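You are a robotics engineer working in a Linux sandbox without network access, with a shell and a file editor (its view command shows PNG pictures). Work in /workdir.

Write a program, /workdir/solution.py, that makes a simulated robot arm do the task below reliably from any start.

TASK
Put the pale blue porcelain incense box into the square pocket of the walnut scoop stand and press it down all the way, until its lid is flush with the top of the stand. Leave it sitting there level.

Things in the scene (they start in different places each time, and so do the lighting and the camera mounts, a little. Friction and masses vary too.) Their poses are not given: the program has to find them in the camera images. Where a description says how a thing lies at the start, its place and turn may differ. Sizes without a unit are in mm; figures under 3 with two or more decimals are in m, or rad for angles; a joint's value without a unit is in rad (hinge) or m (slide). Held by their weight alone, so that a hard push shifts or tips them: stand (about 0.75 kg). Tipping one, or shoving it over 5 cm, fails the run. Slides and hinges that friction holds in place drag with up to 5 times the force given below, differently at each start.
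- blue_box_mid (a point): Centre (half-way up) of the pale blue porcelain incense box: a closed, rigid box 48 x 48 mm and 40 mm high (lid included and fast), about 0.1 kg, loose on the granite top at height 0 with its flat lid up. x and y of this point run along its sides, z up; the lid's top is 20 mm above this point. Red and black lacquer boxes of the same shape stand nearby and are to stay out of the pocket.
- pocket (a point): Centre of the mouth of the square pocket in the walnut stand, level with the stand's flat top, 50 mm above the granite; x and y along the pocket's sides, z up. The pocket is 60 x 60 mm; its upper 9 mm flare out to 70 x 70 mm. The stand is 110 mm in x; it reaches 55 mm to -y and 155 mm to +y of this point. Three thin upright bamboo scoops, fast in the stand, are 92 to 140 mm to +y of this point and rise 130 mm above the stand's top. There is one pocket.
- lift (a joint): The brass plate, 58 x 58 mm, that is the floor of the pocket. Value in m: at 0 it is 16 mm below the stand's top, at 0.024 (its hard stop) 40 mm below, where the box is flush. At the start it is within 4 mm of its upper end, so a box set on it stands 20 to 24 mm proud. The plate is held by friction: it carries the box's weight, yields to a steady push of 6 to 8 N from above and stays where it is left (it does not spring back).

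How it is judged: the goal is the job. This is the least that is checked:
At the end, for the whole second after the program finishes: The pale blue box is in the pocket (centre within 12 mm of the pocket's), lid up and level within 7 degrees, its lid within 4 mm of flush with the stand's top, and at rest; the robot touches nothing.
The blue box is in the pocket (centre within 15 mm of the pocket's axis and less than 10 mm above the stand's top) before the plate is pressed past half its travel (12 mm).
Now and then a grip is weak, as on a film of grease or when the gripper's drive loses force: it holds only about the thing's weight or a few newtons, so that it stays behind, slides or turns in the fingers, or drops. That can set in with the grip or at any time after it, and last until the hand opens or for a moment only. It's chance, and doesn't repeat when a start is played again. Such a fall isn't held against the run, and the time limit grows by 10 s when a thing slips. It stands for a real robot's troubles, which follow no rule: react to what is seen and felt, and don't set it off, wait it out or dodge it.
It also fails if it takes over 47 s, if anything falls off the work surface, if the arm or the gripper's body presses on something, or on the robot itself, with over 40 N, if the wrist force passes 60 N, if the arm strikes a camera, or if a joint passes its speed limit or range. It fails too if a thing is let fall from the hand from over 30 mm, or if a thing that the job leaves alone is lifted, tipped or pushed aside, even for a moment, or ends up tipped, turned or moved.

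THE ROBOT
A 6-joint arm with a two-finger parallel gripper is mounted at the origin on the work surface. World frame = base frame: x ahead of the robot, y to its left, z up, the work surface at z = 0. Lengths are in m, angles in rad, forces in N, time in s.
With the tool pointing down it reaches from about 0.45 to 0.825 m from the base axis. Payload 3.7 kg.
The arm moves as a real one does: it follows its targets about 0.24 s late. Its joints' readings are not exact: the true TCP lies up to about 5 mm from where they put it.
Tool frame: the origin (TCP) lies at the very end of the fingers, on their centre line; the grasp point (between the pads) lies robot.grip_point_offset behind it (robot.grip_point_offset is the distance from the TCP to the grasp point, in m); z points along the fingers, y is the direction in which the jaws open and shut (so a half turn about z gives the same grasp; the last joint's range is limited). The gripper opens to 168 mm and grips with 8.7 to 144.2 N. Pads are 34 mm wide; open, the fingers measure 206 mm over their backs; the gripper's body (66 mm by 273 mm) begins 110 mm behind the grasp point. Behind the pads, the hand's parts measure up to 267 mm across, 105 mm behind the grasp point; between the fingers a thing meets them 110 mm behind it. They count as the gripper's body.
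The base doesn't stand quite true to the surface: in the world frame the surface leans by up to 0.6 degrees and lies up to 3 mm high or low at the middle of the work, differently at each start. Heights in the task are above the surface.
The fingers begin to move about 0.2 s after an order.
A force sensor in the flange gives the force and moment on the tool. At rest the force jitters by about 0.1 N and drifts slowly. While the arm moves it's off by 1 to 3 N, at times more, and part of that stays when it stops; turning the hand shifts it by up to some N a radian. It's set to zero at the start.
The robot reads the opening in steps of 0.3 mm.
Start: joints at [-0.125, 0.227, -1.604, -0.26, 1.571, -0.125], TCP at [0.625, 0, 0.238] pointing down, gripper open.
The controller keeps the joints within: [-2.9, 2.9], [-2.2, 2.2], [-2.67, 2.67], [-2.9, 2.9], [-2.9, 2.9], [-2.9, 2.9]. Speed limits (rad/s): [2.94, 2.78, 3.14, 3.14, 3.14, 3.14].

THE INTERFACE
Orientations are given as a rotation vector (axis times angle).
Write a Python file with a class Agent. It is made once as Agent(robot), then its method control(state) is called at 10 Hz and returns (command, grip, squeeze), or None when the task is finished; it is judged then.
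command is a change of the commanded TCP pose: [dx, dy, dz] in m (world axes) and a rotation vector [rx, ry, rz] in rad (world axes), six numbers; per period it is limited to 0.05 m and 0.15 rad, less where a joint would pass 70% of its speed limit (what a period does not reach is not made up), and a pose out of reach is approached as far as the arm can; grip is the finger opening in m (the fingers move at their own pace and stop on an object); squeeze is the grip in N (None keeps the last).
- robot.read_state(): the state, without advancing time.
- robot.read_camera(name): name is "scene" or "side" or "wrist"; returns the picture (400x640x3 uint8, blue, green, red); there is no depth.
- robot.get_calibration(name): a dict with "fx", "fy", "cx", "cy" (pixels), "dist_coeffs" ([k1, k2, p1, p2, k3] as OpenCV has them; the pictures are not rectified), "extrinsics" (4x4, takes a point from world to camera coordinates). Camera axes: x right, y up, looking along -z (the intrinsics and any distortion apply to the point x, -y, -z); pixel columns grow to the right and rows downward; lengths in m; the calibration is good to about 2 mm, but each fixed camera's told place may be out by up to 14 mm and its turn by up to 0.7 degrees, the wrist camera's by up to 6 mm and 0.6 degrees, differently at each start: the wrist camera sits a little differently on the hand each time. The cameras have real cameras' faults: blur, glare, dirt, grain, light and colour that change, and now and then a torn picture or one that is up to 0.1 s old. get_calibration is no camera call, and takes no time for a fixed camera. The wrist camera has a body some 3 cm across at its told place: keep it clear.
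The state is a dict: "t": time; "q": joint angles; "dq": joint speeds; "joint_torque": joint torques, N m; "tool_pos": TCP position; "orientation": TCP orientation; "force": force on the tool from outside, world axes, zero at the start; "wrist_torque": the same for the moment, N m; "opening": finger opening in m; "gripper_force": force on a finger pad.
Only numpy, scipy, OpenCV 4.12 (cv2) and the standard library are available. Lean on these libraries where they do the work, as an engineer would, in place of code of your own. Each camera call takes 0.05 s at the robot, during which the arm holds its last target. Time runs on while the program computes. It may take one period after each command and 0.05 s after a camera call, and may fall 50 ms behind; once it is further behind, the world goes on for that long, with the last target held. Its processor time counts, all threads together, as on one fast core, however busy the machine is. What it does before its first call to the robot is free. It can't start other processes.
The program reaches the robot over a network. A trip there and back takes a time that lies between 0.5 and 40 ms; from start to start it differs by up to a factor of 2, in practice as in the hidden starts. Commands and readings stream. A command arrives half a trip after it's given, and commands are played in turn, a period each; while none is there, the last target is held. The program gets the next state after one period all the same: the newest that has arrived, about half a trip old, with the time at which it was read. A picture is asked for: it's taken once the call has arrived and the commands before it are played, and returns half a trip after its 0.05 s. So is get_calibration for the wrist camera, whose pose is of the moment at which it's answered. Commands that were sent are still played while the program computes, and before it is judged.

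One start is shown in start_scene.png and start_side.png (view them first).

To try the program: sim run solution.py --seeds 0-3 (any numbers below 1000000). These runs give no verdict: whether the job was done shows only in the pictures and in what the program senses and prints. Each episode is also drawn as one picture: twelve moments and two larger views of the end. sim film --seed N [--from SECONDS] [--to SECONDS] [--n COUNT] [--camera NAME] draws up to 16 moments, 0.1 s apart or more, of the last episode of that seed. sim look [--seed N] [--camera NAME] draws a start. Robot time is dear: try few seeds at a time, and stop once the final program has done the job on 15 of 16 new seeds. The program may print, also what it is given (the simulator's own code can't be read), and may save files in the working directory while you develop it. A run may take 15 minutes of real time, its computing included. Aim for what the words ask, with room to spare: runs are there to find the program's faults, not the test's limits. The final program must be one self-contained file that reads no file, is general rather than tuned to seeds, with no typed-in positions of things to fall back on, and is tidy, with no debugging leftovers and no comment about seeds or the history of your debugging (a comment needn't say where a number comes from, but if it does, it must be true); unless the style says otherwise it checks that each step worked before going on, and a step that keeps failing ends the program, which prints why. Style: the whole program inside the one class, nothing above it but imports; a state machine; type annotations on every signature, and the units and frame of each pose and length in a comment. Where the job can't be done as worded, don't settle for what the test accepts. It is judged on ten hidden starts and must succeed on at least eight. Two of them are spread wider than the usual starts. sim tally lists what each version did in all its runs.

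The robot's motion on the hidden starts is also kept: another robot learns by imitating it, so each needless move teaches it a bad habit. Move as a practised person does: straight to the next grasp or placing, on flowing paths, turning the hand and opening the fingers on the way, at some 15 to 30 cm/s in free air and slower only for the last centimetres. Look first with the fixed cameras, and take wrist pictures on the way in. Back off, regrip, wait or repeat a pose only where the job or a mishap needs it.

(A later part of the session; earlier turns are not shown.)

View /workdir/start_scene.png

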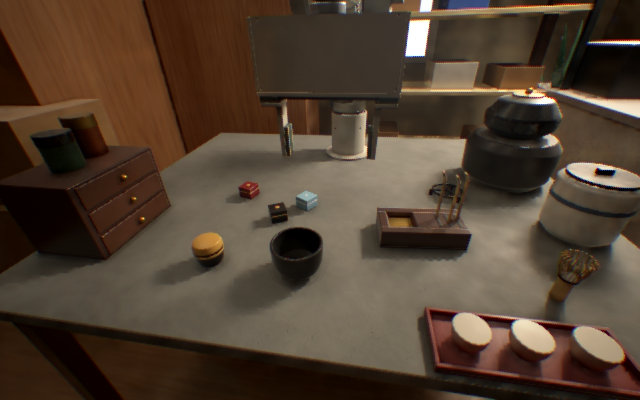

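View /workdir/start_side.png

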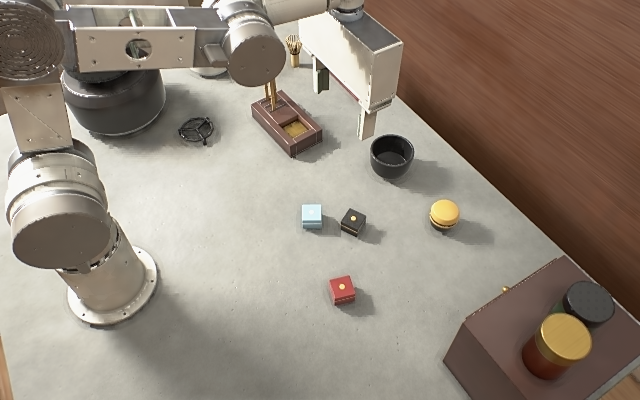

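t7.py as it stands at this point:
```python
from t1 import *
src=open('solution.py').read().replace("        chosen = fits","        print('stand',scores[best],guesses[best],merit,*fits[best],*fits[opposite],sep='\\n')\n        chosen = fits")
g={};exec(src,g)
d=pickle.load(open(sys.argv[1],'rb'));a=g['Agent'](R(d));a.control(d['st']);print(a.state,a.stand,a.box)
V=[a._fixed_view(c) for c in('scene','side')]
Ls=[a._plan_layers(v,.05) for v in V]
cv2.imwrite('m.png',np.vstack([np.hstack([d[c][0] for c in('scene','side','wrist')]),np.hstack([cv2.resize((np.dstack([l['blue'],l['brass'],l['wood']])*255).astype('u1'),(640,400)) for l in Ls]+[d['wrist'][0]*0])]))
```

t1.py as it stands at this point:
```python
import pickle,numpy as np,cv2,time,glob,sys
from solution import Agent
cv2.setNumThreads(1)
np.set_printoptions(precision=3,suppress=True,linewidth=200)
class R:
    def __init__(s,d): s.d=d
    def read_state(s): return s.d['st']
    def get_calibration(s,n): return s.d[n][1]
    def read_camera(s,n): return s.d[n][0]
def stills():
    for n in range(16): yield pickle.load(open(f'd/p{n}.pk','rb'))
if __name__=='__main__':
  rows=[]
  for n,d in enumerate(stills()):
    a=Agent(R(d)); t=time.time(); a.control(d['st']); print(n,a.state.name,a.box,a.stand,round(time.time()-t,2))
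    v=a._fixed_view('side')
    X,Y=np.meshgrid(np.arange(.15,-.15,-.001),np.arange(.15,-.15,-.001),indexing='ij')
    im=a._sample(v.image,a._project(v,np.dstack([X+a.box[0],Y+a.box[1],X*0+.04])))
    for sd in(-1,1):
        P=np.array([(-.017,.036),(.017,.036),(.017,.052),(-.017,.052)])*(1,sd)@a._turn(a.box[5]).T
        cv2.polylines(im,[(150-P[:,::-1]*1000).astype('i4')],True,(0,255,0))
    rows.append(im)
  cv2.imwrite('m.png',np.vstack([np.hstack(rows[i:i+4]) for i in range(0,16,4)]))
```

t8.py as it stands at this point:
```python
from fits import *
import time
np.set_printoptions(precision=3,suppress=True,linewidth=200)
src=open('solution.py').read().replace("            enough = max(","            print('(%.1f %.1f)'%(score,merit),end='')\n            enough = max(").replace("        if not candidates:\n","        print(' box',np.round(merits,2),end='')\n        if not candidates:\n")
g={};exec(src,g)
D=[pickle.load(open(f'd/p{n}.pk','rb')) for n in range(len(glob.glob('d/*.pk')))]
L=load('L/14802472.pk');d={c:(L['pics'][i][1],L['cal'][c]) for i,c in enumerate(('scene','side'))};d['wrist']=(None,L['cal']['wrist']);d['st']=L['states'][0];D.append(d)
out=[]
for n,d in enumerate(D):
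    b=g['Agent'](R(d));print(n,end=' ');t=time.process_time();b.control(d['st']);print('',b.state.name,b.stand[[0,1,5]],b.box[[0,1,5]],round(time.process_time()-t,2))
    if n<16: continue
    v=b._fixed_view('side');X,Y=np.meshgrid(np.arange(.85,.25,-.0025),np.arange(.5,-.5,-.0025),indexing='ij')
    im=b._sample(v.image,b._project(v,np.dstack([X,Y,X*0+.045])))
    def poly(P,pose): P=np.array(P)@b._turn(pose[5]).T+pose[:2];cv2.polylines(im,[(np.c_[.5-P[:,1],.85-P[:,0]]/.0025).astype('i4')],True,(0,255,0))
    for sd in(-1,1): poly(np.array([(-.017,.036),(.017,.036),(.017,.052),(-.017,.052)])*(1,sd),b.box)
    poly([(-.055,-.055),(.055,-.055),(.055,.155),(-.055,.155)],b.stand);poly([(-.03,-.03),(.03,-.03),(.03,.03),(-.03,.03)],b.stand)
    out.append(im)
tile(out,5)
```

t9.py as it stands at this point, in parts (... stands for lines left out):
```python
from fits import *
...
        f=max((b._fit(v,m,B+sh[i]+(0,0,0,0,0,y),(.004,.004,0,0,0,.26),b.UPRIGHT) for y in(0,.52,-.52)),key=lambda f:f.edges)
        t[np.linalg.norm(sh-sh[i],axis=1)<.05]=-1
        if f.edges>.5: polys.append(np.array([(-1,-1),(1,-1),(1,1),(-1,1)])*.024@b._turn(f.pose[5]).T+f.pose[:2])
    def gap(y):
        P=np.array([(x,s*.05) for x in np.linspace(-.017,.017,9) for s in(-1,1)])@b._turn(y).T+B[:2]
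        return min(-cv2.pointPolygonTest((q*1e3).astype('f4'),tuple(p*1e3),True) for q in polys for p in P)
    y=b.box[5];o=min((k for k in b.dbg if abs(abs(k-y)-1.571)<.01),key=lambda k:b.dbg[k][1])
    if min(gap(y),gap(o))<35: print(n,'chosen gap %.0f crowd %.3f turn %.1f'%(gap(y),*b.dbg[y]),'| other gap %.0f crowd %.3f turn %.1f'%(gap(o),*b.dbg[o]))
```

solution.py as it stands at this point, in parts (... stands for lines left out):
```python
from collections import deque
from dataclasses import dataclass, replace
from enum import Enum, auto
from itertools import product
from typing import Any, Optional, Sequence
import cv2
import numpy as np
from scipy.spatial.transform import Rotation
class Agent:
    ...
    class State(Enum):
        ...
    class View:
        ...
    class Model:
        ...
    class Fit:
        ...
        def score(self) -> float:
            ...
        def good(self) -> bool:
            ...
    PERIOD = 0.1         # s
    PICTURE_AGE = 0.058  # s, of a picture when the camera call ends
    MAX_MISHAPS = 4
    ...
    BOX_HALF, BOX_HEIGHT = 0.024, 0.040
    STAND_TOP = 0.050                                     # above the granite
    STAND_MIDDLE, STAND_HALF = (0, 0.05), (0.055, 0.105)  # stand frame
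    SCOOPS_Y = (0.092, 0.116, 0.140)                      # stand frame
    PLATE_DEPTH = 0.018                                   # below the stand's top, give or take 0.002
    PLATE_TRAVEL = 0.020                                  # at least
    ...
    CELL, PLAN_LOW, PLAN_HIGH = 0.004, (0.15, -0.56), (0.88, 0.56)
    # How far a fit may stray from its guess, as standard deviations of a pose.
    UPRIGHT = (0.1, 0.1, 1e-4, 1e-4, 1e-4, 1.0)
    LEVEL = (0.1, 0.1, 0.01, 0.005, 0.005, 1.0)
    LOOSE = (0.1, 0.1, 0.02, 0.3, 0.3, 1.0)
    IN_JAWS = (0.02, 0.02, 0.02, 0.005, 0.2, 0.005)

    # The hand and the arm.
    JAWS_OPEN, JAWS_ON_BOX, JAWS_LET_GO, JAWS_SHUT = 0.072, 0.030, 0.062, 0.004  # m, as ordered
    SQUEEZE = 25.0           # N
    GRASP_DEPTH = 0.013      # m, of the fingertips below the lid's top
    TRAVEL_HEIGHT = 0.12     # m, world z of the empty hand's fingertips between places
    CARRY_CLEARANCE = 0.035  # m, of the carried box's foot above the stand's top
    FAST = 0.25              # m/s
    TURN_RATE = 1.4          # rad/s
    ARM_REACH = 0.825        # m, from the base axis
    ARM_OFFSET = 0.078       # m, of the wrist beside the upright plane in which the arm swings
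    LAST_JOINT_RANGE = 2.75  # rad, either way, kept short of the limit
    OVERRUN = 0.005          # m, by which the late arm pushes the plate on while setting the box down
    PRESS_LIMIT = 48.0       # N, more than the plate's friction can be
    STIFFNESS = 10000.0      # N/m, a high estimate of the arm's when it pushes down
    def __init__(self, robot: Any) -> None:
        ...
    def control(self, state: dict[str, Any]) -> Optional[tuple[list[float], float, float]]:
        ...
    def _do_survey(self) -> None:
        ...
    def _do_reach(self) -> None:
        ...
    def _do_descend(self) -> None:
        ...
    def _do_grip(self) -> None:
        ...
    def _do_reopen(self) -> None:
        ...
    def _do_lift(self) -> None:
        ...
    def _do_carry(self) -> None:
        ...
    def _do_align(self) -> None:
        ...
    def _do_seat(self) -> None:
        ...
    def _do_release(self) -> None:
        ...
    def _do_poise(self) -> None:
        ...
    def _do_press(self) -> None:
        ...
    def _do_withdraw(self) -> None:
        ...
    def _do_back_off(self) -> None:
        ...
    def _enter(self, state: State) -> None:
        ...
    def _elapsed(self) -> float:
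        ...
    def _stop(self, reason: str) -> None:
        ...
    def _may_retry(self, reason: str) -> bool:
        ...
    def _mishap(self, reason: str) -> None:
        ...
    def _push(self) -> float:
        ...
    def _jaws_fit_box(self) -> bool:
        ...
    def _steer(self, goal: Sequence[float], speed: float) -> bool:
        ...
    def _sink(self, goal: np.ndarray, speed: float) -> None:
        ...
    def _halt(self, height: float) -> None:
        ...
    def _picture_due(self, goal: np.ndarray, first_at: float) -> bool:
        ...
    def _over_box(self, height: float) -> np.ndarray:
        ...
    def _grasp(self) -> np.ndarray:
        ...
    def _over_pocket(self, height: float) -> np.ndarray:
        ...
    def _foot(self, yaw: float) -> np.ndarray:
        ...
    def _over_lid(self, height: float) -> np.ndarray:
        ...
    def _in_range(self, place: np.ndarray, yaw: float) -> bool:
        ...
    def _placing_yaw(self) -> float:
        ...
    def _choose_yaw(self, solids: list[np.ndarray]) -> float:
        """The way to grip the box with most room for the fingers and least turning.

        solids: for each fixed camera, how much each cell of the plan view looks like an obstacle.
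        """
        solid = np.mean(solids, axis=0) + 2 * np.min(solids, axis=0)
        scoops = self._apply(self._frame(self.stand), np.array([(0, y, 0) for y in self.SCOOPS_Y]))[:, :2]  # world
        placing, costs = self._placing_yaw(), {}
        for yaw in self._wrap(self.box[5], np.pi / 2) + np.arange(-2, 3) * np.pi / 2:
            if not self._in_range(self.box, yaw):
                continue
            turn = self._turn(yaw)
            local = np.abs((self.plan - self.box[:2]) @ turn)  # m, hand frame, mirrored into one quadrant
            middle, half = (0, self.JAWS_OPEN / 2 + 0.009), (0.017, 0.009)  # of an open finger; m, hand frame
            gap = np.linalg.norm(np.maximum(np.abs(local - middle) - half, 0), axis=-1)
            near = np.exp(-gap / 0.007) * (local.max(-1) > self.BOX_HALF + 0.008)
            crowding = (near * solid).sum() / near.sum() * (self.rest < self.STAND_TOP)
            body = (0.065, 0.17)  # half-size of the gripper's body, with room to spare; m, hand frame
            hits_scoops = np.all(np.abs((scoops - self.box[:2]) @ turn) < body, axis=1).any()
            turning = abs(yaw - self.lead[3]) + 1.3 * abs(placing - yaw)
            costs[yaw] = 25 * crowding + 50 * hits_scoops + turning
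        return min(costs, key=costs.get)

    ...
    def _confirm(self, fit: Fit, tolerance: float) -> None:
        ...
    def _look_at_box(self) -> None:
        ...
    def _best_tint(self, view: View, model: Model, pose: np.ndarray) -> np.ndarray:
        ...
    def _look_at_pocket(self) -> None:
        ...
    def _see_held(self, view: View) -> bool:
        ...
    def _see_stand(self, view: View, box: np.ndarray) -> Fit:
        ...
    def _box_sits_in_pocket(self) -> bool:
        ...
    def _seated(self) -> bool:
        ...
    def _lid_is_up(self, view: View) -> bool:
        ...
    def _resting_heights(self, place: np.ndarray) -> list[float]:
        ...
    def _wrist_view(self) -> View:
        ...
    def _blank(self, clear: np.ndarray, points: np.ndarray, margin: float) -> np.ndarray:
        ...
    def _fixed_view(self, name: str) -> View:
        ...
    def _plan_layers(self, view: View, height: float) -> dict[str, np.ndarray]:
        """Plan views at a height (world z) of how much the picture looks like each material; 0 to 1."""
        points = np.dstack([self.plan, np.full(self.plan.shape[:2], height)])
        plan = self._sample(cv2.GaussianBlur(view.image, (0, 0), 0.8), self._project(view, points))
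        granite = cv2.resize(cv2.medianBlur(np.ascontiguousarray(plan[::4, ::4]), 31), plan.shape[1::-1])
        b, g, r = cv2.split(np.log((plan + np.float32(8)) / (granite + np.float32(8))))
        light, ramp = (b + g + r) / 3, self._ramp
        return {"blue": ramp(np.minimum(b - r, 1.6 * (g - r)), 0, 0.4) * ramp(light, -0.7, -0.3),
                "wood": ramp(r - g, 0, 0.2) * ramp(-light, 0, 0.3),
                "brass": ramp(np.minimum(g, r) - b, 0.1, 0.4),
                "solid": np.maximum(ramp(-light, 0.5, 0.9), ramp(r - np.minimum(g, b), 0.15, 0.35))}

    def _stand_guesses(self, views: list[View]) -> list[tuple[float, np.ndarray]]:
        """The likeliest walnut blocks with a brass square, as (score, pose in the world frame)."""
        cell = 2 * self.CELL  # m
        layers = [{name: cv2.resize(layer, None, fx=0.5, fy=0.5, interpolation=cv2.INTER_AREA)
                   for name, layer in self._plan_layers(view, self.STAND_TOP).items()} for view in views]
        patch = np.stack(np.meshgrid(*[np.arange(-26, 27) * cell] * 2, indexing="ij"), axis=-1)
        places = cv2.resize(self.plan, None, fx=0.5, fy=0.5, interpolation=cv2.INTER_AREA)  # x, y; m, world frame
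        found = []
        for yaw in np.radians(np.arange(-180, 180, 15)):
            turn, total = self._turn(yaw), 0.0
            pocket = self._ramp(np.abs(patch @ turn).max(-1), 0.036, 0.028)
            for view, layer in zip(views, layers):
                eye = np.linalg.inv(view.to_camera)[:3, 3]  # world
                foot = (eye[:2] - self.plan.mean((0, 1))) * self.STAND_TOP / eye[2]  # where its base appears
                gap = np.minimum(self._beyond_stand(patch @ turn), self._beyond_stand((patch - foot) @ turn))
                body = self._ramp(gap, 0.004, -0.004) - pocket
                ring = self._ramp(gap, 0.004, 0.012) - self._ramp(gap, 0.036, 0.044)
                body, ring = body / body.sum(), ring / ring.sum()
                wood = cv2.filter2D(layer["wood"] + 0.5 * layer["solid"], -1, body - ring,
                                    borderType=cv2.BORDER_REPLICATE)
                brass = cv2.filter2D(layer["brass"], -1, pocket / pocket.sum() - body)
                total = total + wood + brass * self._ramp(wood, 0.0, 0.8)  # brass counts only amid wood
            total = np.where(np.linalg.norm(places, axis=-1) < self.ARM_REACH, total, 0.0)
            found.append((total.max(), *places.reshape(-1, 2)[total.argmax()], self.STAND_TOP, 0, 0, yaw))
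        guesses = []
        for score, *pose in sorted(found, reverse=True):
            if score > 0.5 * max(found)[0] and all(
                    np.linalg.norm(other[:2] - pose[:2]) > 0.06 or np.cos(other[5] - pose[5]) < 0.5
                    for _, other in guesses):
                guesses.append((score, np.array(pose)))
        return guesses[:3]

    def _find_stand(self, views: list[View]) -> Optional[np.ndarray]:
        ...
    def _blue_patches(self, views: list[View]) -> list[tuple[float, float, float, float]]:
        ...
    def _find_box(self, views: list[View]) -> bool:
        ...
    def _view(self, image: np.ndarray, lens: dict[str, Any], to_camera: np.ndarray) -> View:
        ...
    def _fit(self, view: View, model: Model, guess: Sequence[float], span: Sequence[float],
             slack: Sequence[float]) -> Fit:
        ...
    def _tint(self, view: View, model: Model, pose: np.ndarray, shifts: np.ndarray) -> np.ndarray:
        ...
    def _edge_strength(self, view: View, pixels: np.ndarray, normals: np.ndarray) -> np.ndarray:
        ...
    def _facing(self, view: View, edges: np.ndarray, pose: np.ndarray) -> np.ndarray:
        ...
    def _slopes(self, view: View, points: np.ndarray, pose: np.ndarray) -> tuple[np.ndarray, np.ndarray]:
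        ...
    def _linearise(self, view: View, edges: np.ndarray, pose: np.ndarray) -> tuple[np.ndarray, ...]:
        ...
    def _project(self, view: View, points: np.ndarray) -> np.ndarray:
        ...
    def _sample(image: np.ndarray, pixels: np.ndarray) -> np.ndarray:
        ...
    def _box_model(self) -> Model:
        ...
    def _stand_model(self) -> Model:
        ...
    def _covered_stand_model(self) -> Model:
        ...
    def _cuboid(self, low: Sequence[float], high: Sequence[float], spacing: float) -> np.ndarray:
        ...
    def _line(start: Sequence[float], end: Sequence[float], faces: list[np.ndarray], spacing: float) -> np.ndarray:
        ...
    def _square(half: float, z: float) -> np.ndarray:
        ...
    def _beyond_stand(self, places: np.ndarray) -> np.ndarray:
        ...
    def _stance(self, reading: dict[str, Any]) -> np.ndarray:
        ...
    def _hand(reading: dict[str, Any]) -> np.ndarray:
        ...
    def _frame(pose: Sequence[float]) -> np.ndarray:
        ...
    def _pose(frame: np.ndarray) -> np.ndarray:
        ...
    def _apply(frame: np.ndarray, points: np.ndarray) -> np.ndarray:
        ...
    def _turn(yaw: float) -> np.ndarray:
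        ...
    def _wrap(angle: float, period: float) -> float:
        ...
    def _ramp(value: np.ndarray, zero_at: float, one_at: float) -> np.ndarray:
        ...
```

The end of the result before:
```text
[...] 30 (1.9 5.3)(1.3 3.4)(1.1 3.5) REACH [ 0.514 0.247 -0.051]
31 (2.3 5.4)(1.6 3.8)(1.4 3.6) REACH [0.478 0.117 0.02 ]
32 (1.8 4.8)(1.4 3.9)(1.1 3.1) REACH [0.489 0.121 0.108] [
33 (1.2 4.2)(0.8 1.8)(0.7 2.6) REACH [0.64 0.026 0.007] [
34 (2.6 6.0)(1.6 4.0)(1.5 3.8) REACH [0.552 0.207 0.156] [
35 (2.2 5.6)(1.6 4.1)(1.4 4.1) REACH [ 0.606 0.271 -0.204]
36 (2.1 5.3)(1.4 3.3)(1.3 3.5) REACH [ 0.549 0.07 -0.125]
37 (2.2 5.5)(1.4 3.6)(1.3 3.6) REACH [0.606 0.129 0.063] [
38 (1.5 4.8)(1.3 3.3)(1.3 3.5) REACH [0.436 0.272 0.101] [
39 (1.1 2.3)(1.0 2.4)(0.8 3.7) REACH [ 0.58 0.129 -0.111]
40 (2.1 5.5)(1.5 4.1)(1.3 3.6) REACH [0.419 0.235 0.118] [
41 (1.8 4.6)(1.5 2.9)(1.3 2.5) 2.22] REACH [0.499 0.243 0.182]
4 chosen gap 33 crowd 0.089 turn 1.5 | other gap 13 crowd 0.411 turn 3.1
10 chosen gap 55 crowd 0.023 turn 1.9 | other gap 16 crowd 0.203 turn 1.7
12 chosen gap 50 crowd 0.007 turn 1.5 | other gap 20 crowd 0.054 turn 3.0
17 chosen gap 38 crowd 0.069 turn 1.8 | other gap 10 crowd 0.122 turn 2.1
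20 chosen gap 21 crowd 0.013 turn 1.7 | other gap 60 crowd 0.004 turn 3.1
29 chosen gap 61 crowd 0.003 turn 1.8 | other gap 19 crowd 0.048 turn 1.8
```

```bash
cd /workdir; python3 t7.py d/p39.pk 2>&1 | tail -1; python3 - <<'E'
from t1 import *
src=open('solution.py').read().replace("            costs[yaw] =","            print(yaw,crowding,turning)\n            costs[yaw] =")
g={};exec(src,g)
d=pickle.load(open('d/p23.pk','rb'));b=g['Agent'](R(d));b.control(d['st']);r=[]
for c in('scene','side'):
    v=b._fixed_view(c);B=b._fit(v,b.box_model,b.box,(.025,.025,0,0,0,.1),b.UPRIGHT).pose
    X,Y=np.meshgrid(np.arange(.16,-.16,-.0005),np.arange(.24,-.24,-.0005),indexing='ij')
    im=b._sample(v.image,b._project(v,np.dstack([X+B[0],Y+B[1],X*0+.04])))
    for sd in(-1,1):
        P=np.array([(-.017,.036),(.017,.036),(.017,.05),(-.017,.05)])*(1,sd)@b._turn(b.box[5]).T
        cv2.polylines(im,[((480,320)-P[:,::-1]*2000).astype('i4')],True,(0,255,0))
    r.append(im)
cv2.imwrite('m.png',np.vstack([cv2.imread('m.png'),np.hstack(r)]))
E
```

View /workdir/m.png

```text
State.REACH [ 0.58   0.129  0.05   0.     0.    -0.111] [ 0.442 -0.079  0.04   0.    -0.     0.445]
-1.962371025502959 0.043681248015509794 6.802168610184156
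-0.39157469870806233 0.02266333476907823 3.1893370585558936
1.1792216280868342 0.04368124801550981 1.9349381885048453
```

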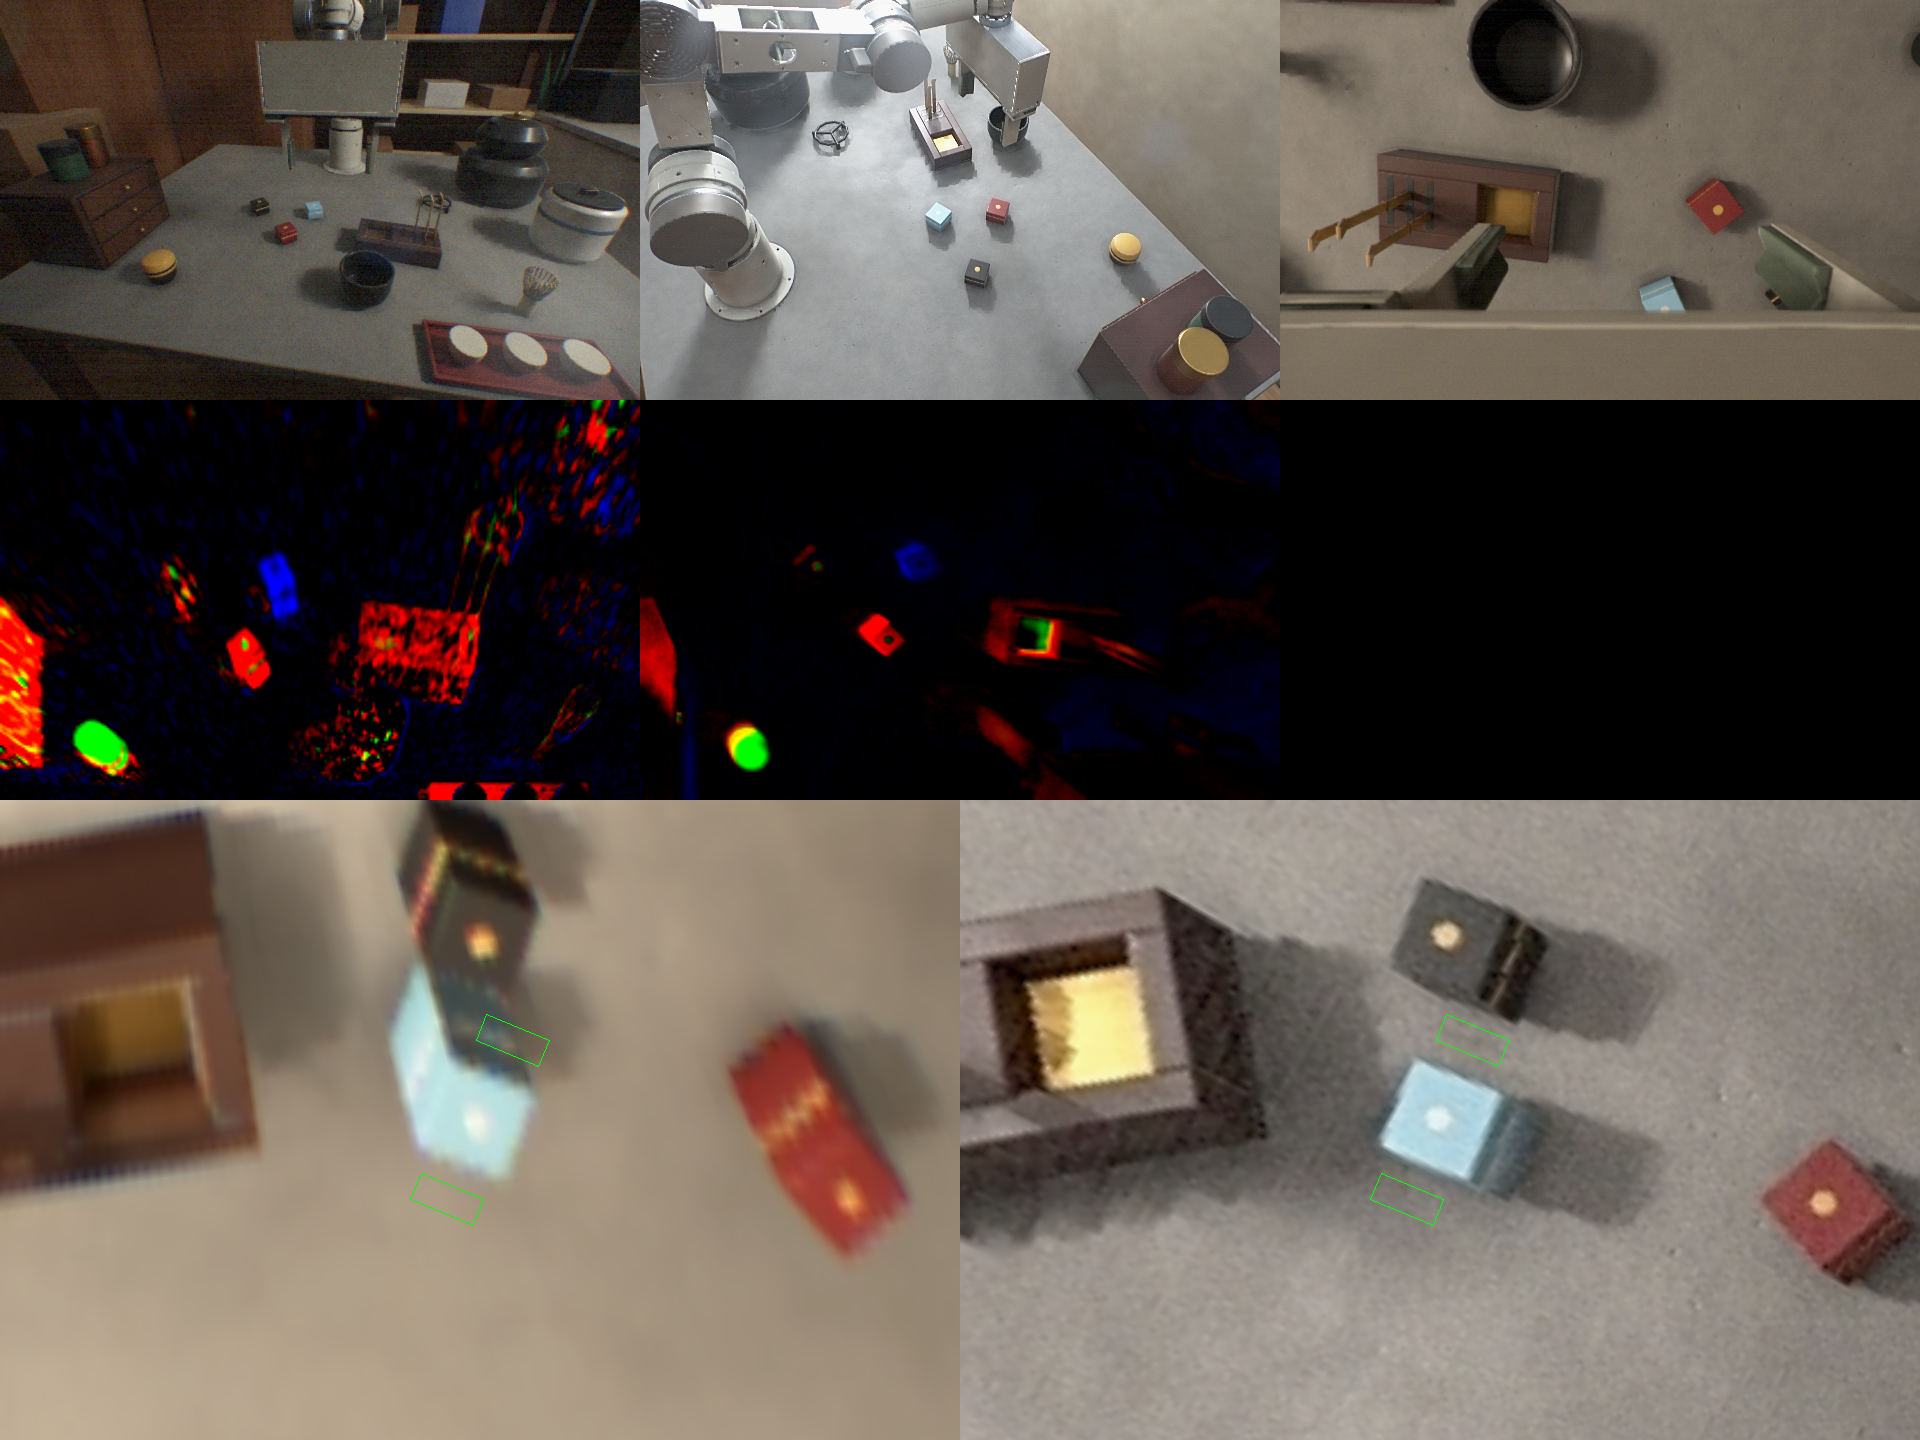

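```bash
cd /workdir; python3 - <<'E'
s=open('solution.py').read()
def rep(a,b):
    global s
    assert s.count(a)==1,(s.count(a),a)
    s=s.replace(a,b)
rep('"wood": ramp(r - g, 0, 0.2)','"wood": ramp(cv2.GaussianBlur(r - g, (0, 0), 1.5), 0, 0.15)')
rep("ramp(-light, 0.5, 0.9)","ramp(-light, 0.4, 0.8)")
rep("score > 0.5 * max(found)[0]","score > 0.45 * max(found)[0]")
rep("return guesses[:3]","return guesses[:4]")
rep("25 * crowding + 50 * hits_scoops","45 * crowding + 100 * hits_scoops")
rep("= 0.072, 0.030","= 0.069, 0.030")
open('solution.py','w').write(s)
E
OMP_NUM_THREADS=1 python3 t8.py | cut -c1-110; python3 t9.py;  awk 'length>120' solution.py
```

```text
0 (3.2 6.6)(1.7 4.3)(1.7 4.0)(1.6 4.2) box [3.65] REACH [ 0.486  0.097 -0.242] [ 0.605 -0.18   0.826] 0.35
1 (3.0 6.4)(2.1 4.4)(1.7 3.6)(1.4 3.8) box [3.03] REACH [0.617 0.176 0.219] [ 0.54  -0.049  0.005] 0.35
2 (2.8 6.3)(1.8 4.2)(1.7 4.5)(1.5 4.0) box [3.63] REACH [ 0.515  0.183 -0.211] [ 0.691 -0.111 -0.001] 0.34
3 (3.3 6.7)(2.0 4.1)(1.7 4.2) box [3.58] REACH [0.569 0.1   0.018] [ 0.52  -0.23   0.891] 0.32
4 (3.2 6.7)(1.9 4.6)(1.8 4.3)(1.5 4.0) box [3.77] REACH [ 0.547  0.11  -0.205] [ 0.498 -0.006  0.978] 0.34
5 (2.3 5.7)(1.8 3.7)(1.8 4.1)(1.6 3.9) box [2.95] REACH [ 0.513  0.248 -0.107] [ 0.551 -0.072  1.001] 0.36
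6 (2.6 6.1)(1.7 4.4)(1.5 3.6)(1.4 3.4) box [3.5] REACH [ 0.629  0.218 -0.054] [ 0.572 -0.087  1.872] 0.35
7 (2.9 6.5)(1.7 3.7)(1.4 3.9)(1.3 3.8) box [3.25] REACH [ 0.59   0.093 -0.135] [ 0.415 -0.182  1.4  ] 0.35
8 (2.1 5.3)(1.4 3.5)(1.4 3.7)(1.2 3.5) box [2.45] REACH [0.491 0.178 0.142] [ 0.628 -0.058  0.858] 0.34
9 (2.0 5.3)(1.4 3.5)(1.2 3.4)(1.2 2.1) box [3.62] REACH [0.621 0.088 0.143] [ 0.536 -0.13   1.445] 0.36
10 (2.9 6.5)(1.7 3.8)(1.4 3.8) box [3.83] REACH [ 0.557  0.155 -0.175] [ 0.555 -0.201 -0.026] 0.33
11 (1.9 4.9)(1.5 3.7)(1.3 3.4)(1.2 3.1) box [3.12] REACH [ 0.487  0.241 -0.249] [ 0.34  -0.36   1.401] 0.34
12 (2.0 5.0)(1.5 3.3)(1.3 3.6)(1.3 2.3) box [3.63] REACH [ 0.604  0.245 -0.172] [ 0.407 -0.148  1.063] 0.36
13 (2.6 6.0)(1.6 3.7)(1.5 4.1)(1.3 2.4) box [3.39] REACH [ 0.472  0.204 -0.124] [0.42  0.025 0.967] 0.37
14 (2.1 4.9)(1.6 3.6)(1.2 2.6)(1.2 3.3) box [3.3] REACH [0.635 0.171 0.215] [ 0.526 -0.228  1.126] 0.37
15 (2.4 5.7)(1.6 3.4)(1.3 2.3)(1.2 3.6) box [3.03] REACH [ 0.579  0.135 -0.235] [ 0.579 -0.037  0.599] 0.37
16 (1.9 5.2)(1.4 2.6)(1.2 2.6)(1.1 3.4) box [4.03] REACH [ 0.622  0.165 -0.165] [ 0.603 -0.228  1.198] 0.38
17 (3.2 6.9)(2.2 4.8)(1.8 4.3)(1.8 4.7) box [4.] REACH [ 0.54   0.259 -0.118] [ 0.552 -0.272  0.17 ] 0.33
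18 (2.6 5.8)(1.8 3.9)(1.4 3.6)(1.2 3.4) box [2.49] REACH [0.486 0.196 0.201] [ 0.555 -0.14   0.972] 0.33
19 (2.6 5.7)(1.7 3.5)(1.3 3.7) box [4.] REACH [ 0.465  0.17  -0.011] [ 0.528 -0.192  0.15 ] 0.31
20 (3.3 6.7)(1.9 4.1)(1.8 3.9)(1.6 4.1) box [3.8] REACH [ 0.459  0.071 -0.126] [ 0.542 -0.092  0.58 ] 0.34
21 (1.6 4.9)(1.4 2.6)(1.1 3.4)(1.1 2.1) box [3.55] REACH [0.566 0.29  0.056] [ 0.342 -0.336  1.055] 0.38
22 (2.5 6.1)(1.7 3.8)(1.5 4.0)(1.3 3.7) box [3.49] REACH [0.465 0.135 0.028] [ 0.385 -0.291  1.196] 0.35
23 (2.8 6.2)(1.8 3.9)(1.8 4.1)(1.6 3.1) box [3.83] REACH [0.515 0.046 0.19 ] [ 0.469 -0.131  1.179] 0.37
24 (1.7 4.9)(1.1 3.3)(0.9 3.0)(0.8 2.3) box [2.92] REACH [0.607 0.259 0.199] [ 0.497 -0.241  0.178] 0.36
25 (1.4 4.1)(1.2 3.0)(1.1 1.9)(1.0 2.2) box [3.51] REACH [ 0.556  0.06  -0.001] [ 0.435 -0.06   1.409] 0.4
26 (2.4 5.7)(1.8 4.2)(1.6 4.0)(1.4 3.7) box [3.93] REACH [0.501 0.212 0.056] [ 0.392 -0.264  1.438] 0.35
27 (2.8 6.1)(2.0 4.5)(1.7 4.3)(1.6 4.1) box [4.02] REACH [0.645 0.264 0.085] [ 0.551 -0.357  0.354] 0.37
28 (2.2 5.3)(1.6 3.9)(1.4 2.6)(1.3 3.2) box [3.51] REACH [0.412 0.218 0.088] [ 0.459 -0.032  1.379] 0.34
29 (1.8 5.1)(1.2 3.1)(1.1 2.8)(1.1 2.2) box [3.66] REACH [ 0.576  0.029 -0.244] [ 0.496 -0.191 -0.027] 0.37
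30 (2.0 5.5)(1.4 3.5)(1.1 3.5)(0.9 2.9) box [3.74] REACH [ 0.514  0.247 -0.051] [ 0.435 -0.091  1.97 ] 0.33
31 (2.5 5.6)(1.7 3.9)(1.5 3.7)(1.3 2.3) box [2.78] REACH [0.478 0.117 0.02 ] [ 0.661 -0.104  1.14 ] 0.35
32 (1.9 4.9)(1.6 4.0)(1.2 2.1)(1.1 3.1) box [3.57] REACH [0.489 0.121 0.108] [ 0.672 -0.079  1.076] 0.35
33 (1.5 4.5)(1.0 2.0)(0.8 1.8) box [3.42] REACH [0.64  0.026 0.007] [ 0.352 -0.318  1.68 ] 0.35
34 (2.7 6.1)(1.8 4.2)(1.7 3.9)(1.6 3.1) box [2.91] REACH [0.552 0.207 0.154] [ 0.638 -0.173  0.585] 0.31
35 (2.3 5.7)(1.8 4.3)(1.5 4.2)(1.3 3.9) box [4.01] REACH [ 0.606  0.271 -0.204] [ 0.428 -0.314  0.728] 0.33
36 (2.1 5.4)(1.5 3.4)(1.4 3.6)(1.3 3.6) box [2.13] REACH [ 0.549  0.07  -0.125] [ 0.398 -0.207  0.375] 0.33
37 (2.3 5.6)(1.5 3.7)(1.4 3.6)(1.3 2.5) box [3.65] REACH [0.606 0.129 0.063] [ 0.344 -0.283  1.005] 0.3
38 (1.6 4.9)(1.5 3.8)(1.5 3.8)(1.2 2.2) box [3.73] REACH [0.436 0.272 0.101] [ 0.353 -0.3    1.443] 0.32
39 (1.2 2.6)(1.2 2.4)(1.0 4.0)(0.7 2.1) box [3.37] REACH [ 0.58   0.129 -0.111] [ 0.442 -0.079  0.445] 0.36
40 (2.3 5.7)(1.7 4.3)(1.4 3.7)(1.3 3.7) box [3.94] REACH [0.419 0.235 0.118] [ 0.514 -0.359  0.628] 0.32
41 (1.9 4.6)(1.6 3.0)(1.4 2.7)(1.4 2.2) box [3.15 2.22] REACH [0.499 0.243 0.182] [0.484 0.037 1.487] 0.39
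4 chosen gap 33 crowd 0.248 turn 1.5 | other gap 13 crowd 0.475 turn 3.1
10 chosen gap 55 crowd 0.054 turn 1.9 | other gap 16 crowd 0.211 turn 1.7
12 chosen gap 50 crowd 0.007 turn 1.5 | other gap 20 crowd 0.080 turn 3.0
17 chosen gap 38 crowd 0.096 turn 1.8 | other gap 10 crowd 0.150 turn 2.1
20 chosen gap 21 crowd 0.025 turn 1.7 | other gap 60 crowd 0.020 turn 3.1
29 chosen gap 61 crowd 0.025 turn 1.8 | other gap 19 crowd 0.074 turn 1.8
```

```bash
cd /workdir; python3 - <<'E'
s=open('solution.py').read()
def rep(a,b):
    global s
    assert s.count(a)==1,(s.count(a),a)
    s=s.replace(a,b)
rep("np.exp(-gap / 0.007) * (local.max(-1) > self.BOX_HALF + 0.008)","np.exp(-gap / 0.008) * (np.linalg.norm(local, axis=-1) > 0.056)  # beyond the box's own shade")
rep("45 * crowding","15 * crowding")
open('solution.py','w').write(s)
E
sed -i "s/if min(gap(y),gap(o))<35:/if min(gap(y),gap(o))<35 or n in(1,23) or b.dbg[y][1]>b.dbg[o][1]+.3:/" t9.py; python3 t9.py; awk 'length>120' solution.py
```

```text
1 chosen gap 145 crowd 0.018 turn 1.9 | other gap 112 crowd 0.006 turn 2.3
4 chosen gap 33 crowd 0.219 turn 1.5 | other gap 13 crowd 0.680 turn 3.1
10 chosen gap 55 crowd 0.008 turn 1.9 | other gap 16 crowd 0.394 turn 1.7
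12 chosen gap 50 crowd 0.030 turn 1.5 | other gap 20 crowd 0.162 turn 3.0
17 chosen gap 38 crowd 0.040 turn 1.8 | other gap 10 crowd 0.297 turn 2.1
20 chosen gap 21 crowd 0.064 turn 1.7 | other gap 60 crowd 0.005 turn 3.1
23 chosen gap 61 crowd 0.059 turn 3.2 | other gap 90 crowd 0.233 turn 1.9
24 chosen gap 392 crowd 0.019 turn 2.2 | other gap 414 crowd 0.087 turn 1.8
29 chosen gap 61 crowd 0.004 turn 1.8 | other gap 19 crowd 0.271 turn 1.8
```

```bash
cd /workdir; md5sum solution.py; sim run solution.py --seeds 400-407 | grep -v -e printed: | sed 's/peaks.*: {/{/'
```

```text
5bfb810f4c13eb035900983308e6db26  solution.py
seed 400: ran (12.7 s, 0.41 s of it while the program computed)
  {'wrist_N': 31.62, 'joint_speed': 0.26}
    Done: the box is in the pocket, pressed 18 mm down to the stop.
seed 401: ran (12.52 s, 0.4 s of it while the program computed)
  {'wrist_N': 29.36, 'joint_speed': 0.48}
    Done: the box is in the pocket, pressed 20 mm down to the stop.
seed 402: ran (14.29 s, 0.4 s of it while the program computed)
  {'wrist_N': 32.08, 'joint_speed': 0.26}
    Done: the box is in the pocket, pressed 20 mm down to the stop.
seed 403: ran (12.83 s, 0.41 s of it while the program computed)
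  {'wrist_N': 30.7, 'joint_speed': 0.45}
    Done: the box is in the pocket, pressed 18 mm down to the stop.
seed 404: ran (14.92 s, 0.54 s of it while the program computed)
  {'wrist_N': 33.08, 'joint_speed': 0.33}
    Done: the box is in the pocket, pressed 19 mm down to the stop.
seed 405: ran (13.38 s, 0.38 s of it while the program computed)
  {'wrist_N': 29.72, 'joint_speed': 0.35}
    Done: the box is in the pocket, pressed 18 mm down to the stop.
seed 406: ran (12.28 s, 0.46 s of it while the program computed)
  {'wrist_N': 29.06, 'joint_speed': 0.36}
    Done: the box is in the pocket, pressed 19 mm down to the stop.
seed 407: ran (12.95 s, 0.44 s of it while the program computed)
  {'wrist_N': 24.79, 'joint_speed': 0.36}
    Done: the box is in the pocket, pressed 20 mm down to the stop.
seed 400 drawn, picture: /workdir/pics/film_88_400.png
seed 401 drawn, picture: /workdir/pics/film_88_401.png
seed 402 drawn, picture: /workdir/pics/film_88_402.png
seed 403 drawn, picture: /workdir/pics/film_88_403.png
seed 404 drawn, picture: /workdir/pics/film_88_404.png
seed 405 drawn, picture: /workdir/pics/film_88_405.png
seed 406 drawn, picture: /workdir/pics/film_88_406.png
seed 407 drawn, picture: /workdir/pics/film_88_407.png
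8 run
```

```bash
cd /workdir; sim run solution.py --seeds 408-415 | grep -v -e printed: -e drawn | sed 's/peaks.*: {/{/'; python3 - <<'E'
import cv2,glob,numpy as np
ims=[cv2.resize(cv2.imread(glob.glob(f'pics/film_*_{s}.png')[0])[675:],None,fx=.55,fy=.55,interpolation=cv2.INTER_AREA) for s in range(400,416)]
ims+=[ims[0]*0]*2
cv2.imwrite('m.png',np.vstack([np.hstack(ims[i:i+3]) for i in range(0,18,3)]))
E
```

View /workdir/m.png

```text
seed 408: ran (13.71 s, 0.4 s of it while the program computed)
  {'wrist_N': 37.35, 'joint_speed': 0.31}
    Done: the box is in the pocket, pressed 17 mm down to the stop.
seed 409: ran (13.32 s, 0.42 s of it while the program computed)
  {'wrist_N': 33.79, 'joint_speed': 0.37}
    Done: the box is in the pocket, pressed 19 mm down to the stop.
seed 410: ran (13.53 s, 0.42 s of it while the program computed)
  {'wrist_N': 21.56, 'joint_speed': 0.23}
    Done: the box is in the pocket, pressed 16 mm down to the stop.
seed 411: ran (13.25 s, 0.45 s of it while the program computed)
  {'wrist_N': 29.83, 'joint_speed': 0.53}
    Done: the box is in the pocket, pressed 20 mm down to the stop.
seed 412: ran (13.3 s, 0.49 s of it while the program computed)
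  {'wrist_N': 32.77, 'joint_speed': 0.48}
    Done: the box is in the pocket, pressed 19 mm down to the stop.
seed 413: ran (14.16 s, 0.38 s of it while the program computed)
  {'wrist_N': 35.83, 'joint_speed': 0.19}
    Done: the box is in the pocket, pressed 19 mm down to the stop.
seed 414: ran (14.11 s, 0.41 s of it while the program computed)
  {'wrist_N': 37.31, 'joint_speed': 0.21}
    Done: the box is in the pocket, pressed 19 mm down to the stop.
seed 415: ran (20.29 s, 0.5 s of it while the program computed)
  {'wrist_N': 26.52, 'joint_speed': 0.39}
    4.1 s: the box slipped out of the fingers; trying again.
    7.7 s: the box slipped out of the fingers; trying again.
    Done: the box is in the pocket, pressed 21 mm down to the stop.
8 run
```

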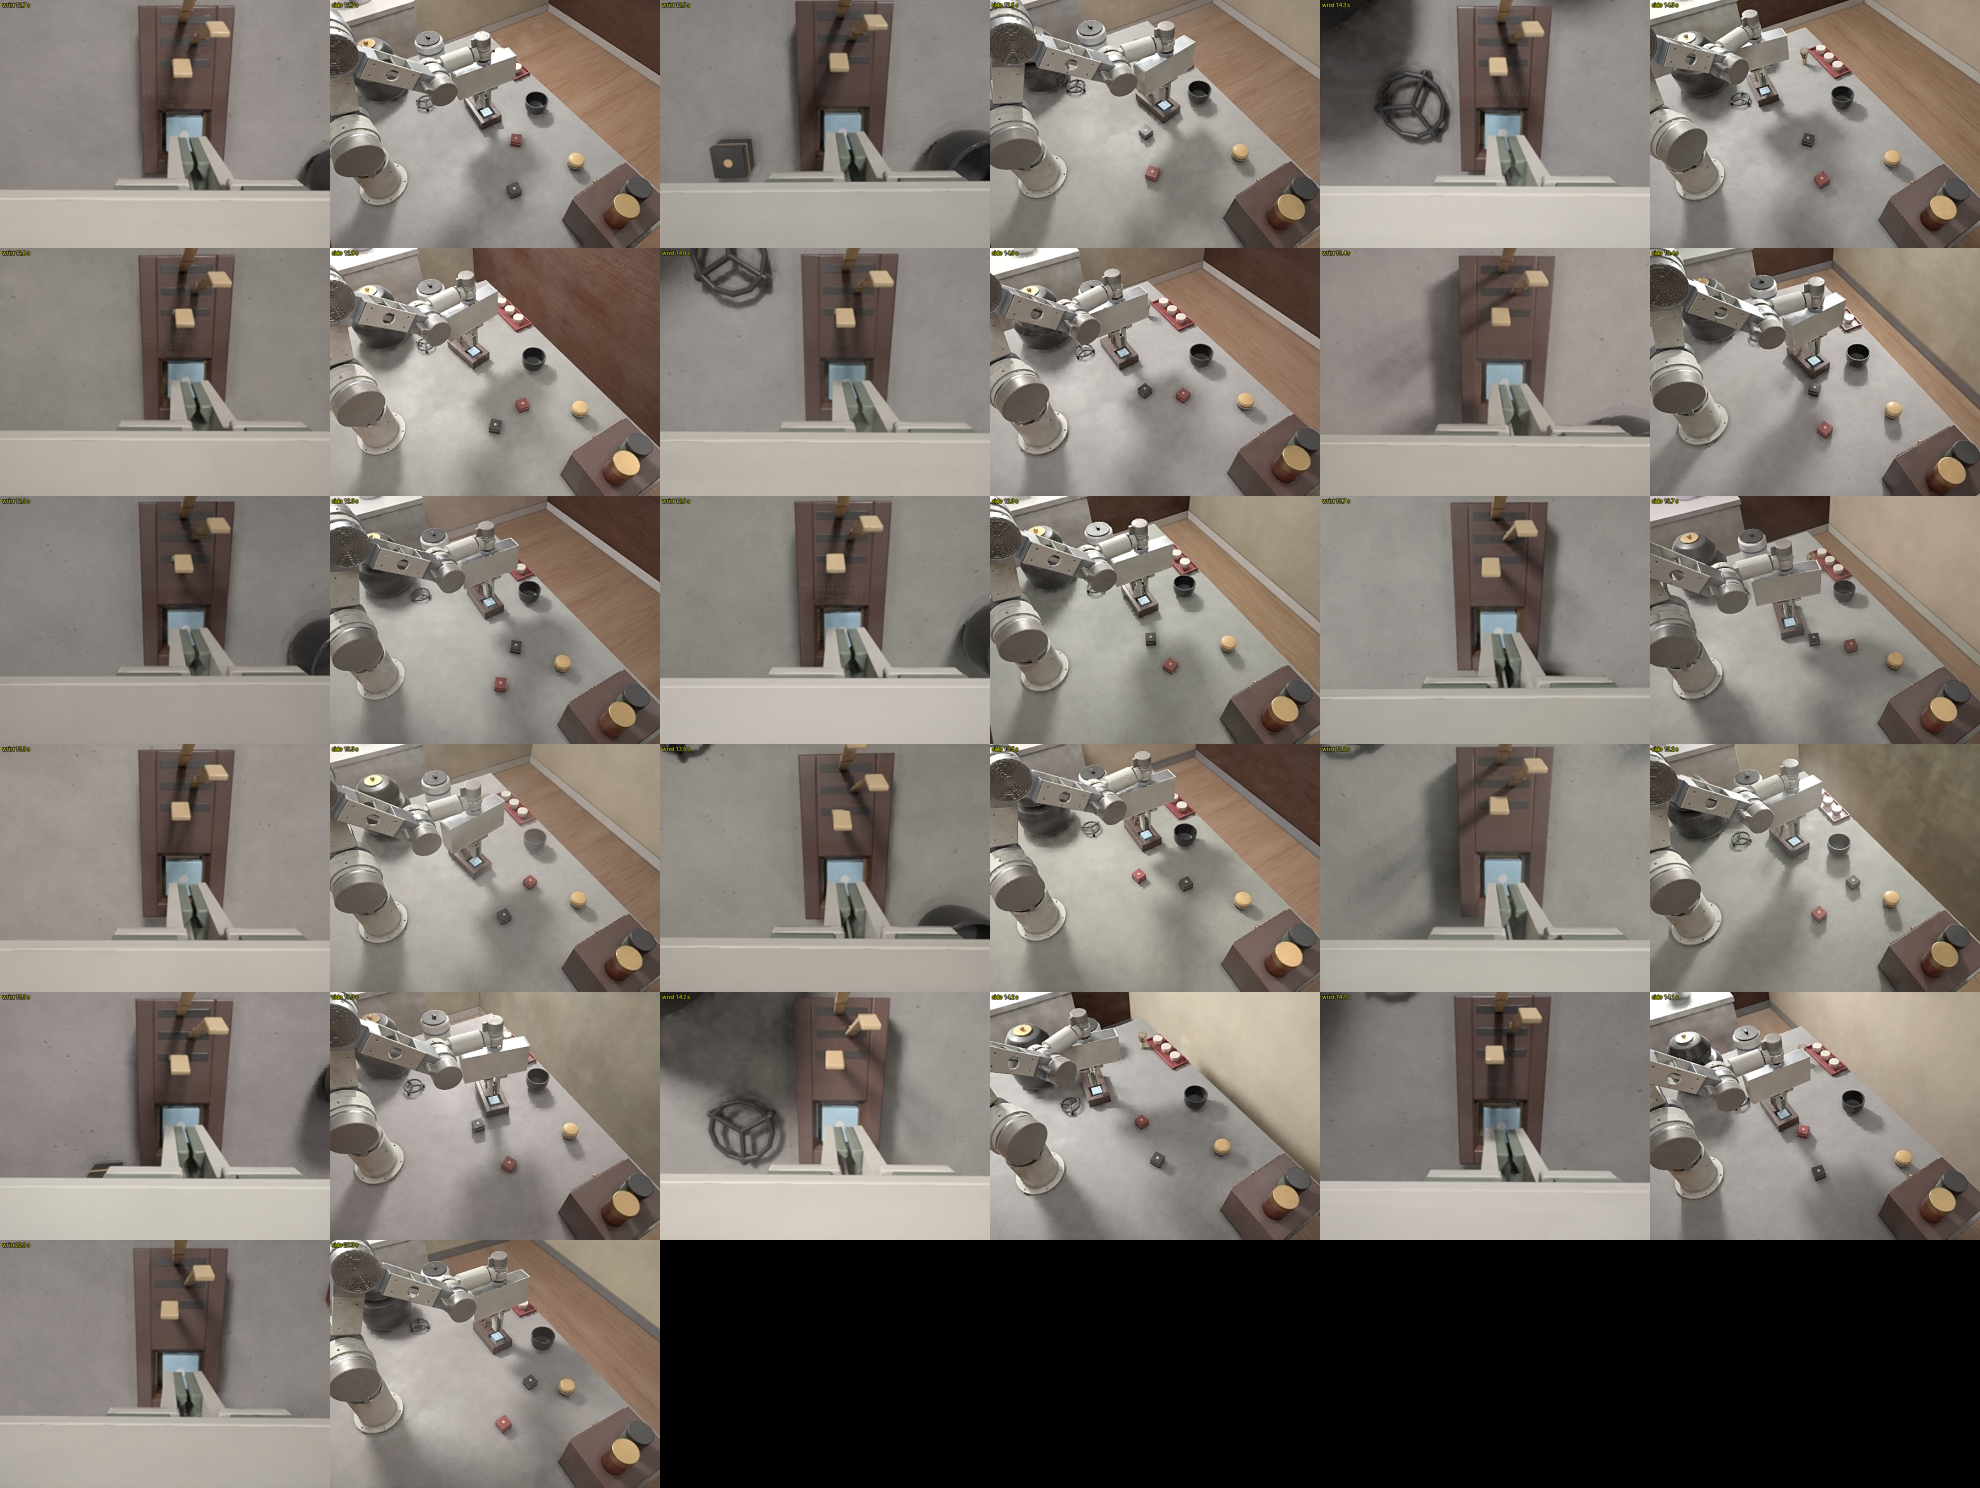

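```bash
cd /workdir; python3 - <<'E'
import cv2,glob,numpy as np,ast
a=cv2.imread(glob.glob('pics/film_*_410.png')[0]);b=cv2.imread(glob.glob('pics/film_*_415.png')[0])
z=cv2.resize(a[675+110:675+222,600+190:600+390],(1200,675),interpolation=cv2.INTER_CUBIC)
cv2.imwrite('m.png',np.vstack([z,b[:675]]))
t=ast.parse(open('solution.py').read());print([type(n).__name__ for n in t.body])
print([f.name for f in ast.walk(t) if isinstance(f,ast.FunctionDef) and (f.returns is None or any(x.annotation is None and x.arg!='self' for x in f.args.args))], any(isinstance(n,ast.Lambda) for n in ast.walk(t)))
E
sim tally | tail -40; md5sum solution.py; wc -l solution.py; grep -n -i -e seed -e print -e 'open(' solution.py; rm -f inj_*.py s2.py
```

View /workdir/m.png

```text
['ImportFrom', 'ImportFrom', 'ImportFrom', 'ImportFrom', 'ImportFrom', 'Import', 'Import', 'ImportFrom', 'ClassDef']
[] False
versions 1-7: 55 runs
version 8, inj_7.py: 1 runs, on seeds 7; peak wrist force 28 N, highest fall 62 mm, largest shift of a thing to be left alone 0 mm
version 9, inj_8.py: 1 runs, on seeds 8; peak wrist force 7 N, highest fall 22 mm, largest shift of a thing to be left alone 0 mm
version 10, inj_9.py: 1 runs, on seeds 9; peak wrist force 31 N, highest fall 17 mm, largest shift of a thing to be left alone 0 mm
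version 11, solution.py: 8 runs, on seeds 100-107; peak wrist force 40 N, highest fall 0 mm, largest shift of a thing to be left alone 0 mm
version 12, dev.py: 1 runs, on seeds 103; peak wrist force 36 N, highest fall 0 mm, largest shift of a thing to be left alone 0 mm
version 13, dev.py: 1 runs, on seeds 103; peak wrist force 27 N, highest fall 0 mm, largest shift of a thing to be left alone 0 mm
version 14, inj_r.py: 1 runs, on seeds 10; peak wrist force 29 N, highest fall 0 mm, largest shift of a thing to be left alone 0 mm
version 15, inj_12.py: 1 runs, on seeds 12; peak wrist force 10 N, highest fall 62 mm, largest shift of a thing to be left alone 0 mm
version 16, inj_14.py: 1 runs, on seeds 14; peak wrist force 29 N, highest fall 28 mm, largest shift of a thing to be left alone 0 mm
version 17, inj_r.py: 1 runs, on seeds 15; peak wrist force 26 N, highest fall 0 mm, largest shift of a thing to be left alone 0 mm
version 18, solution.py: 8 runs, on seeds 200-207; peak wrist force 34 N, highest fall 0 mm, largest shift of a thing to be left alone 0 mm
version 19, solution.py as it stands: 16 runs, on seeds 400-415; peak wrist force 37 N, highest fall 0 mm, largest shift of a thing to be left alone 0 mm
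5bfb810f4c13eb035900983308e6db26  solution.py
876 solution.py
210:    def _do_reopen(self) -> None:
304:            print(self.outcome)
326:        print(f"Giving up: {reason}.")
334:        print(f"{self.now['t']:.1f} s: {reason}; trying again.")
```

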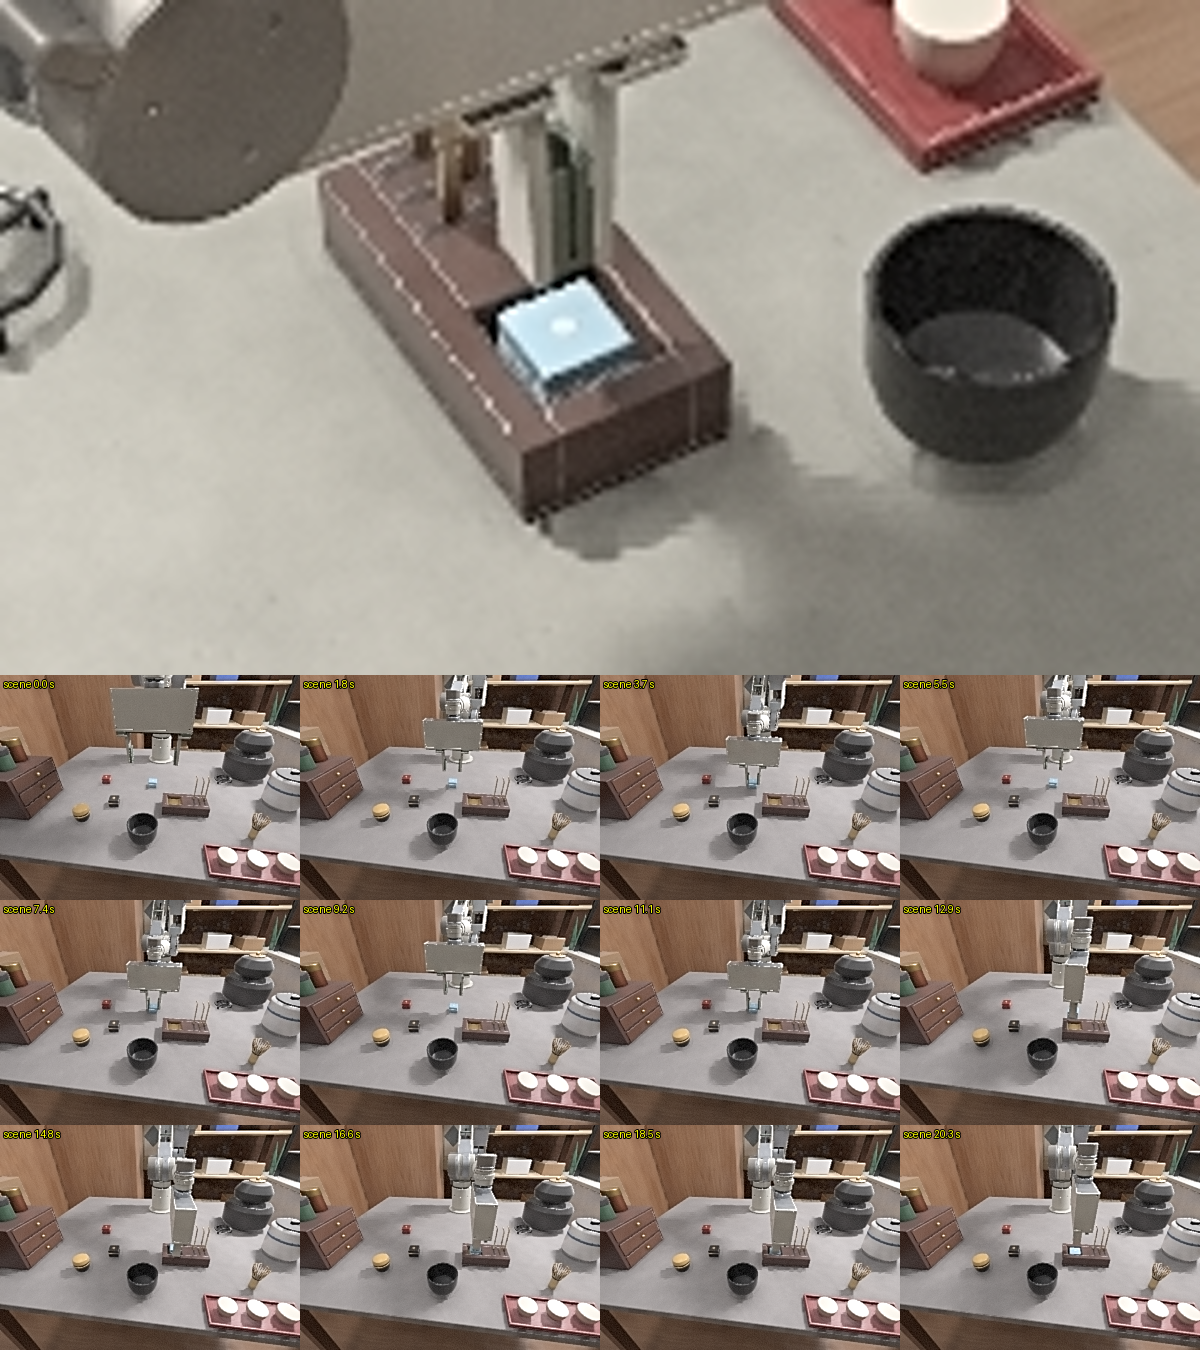

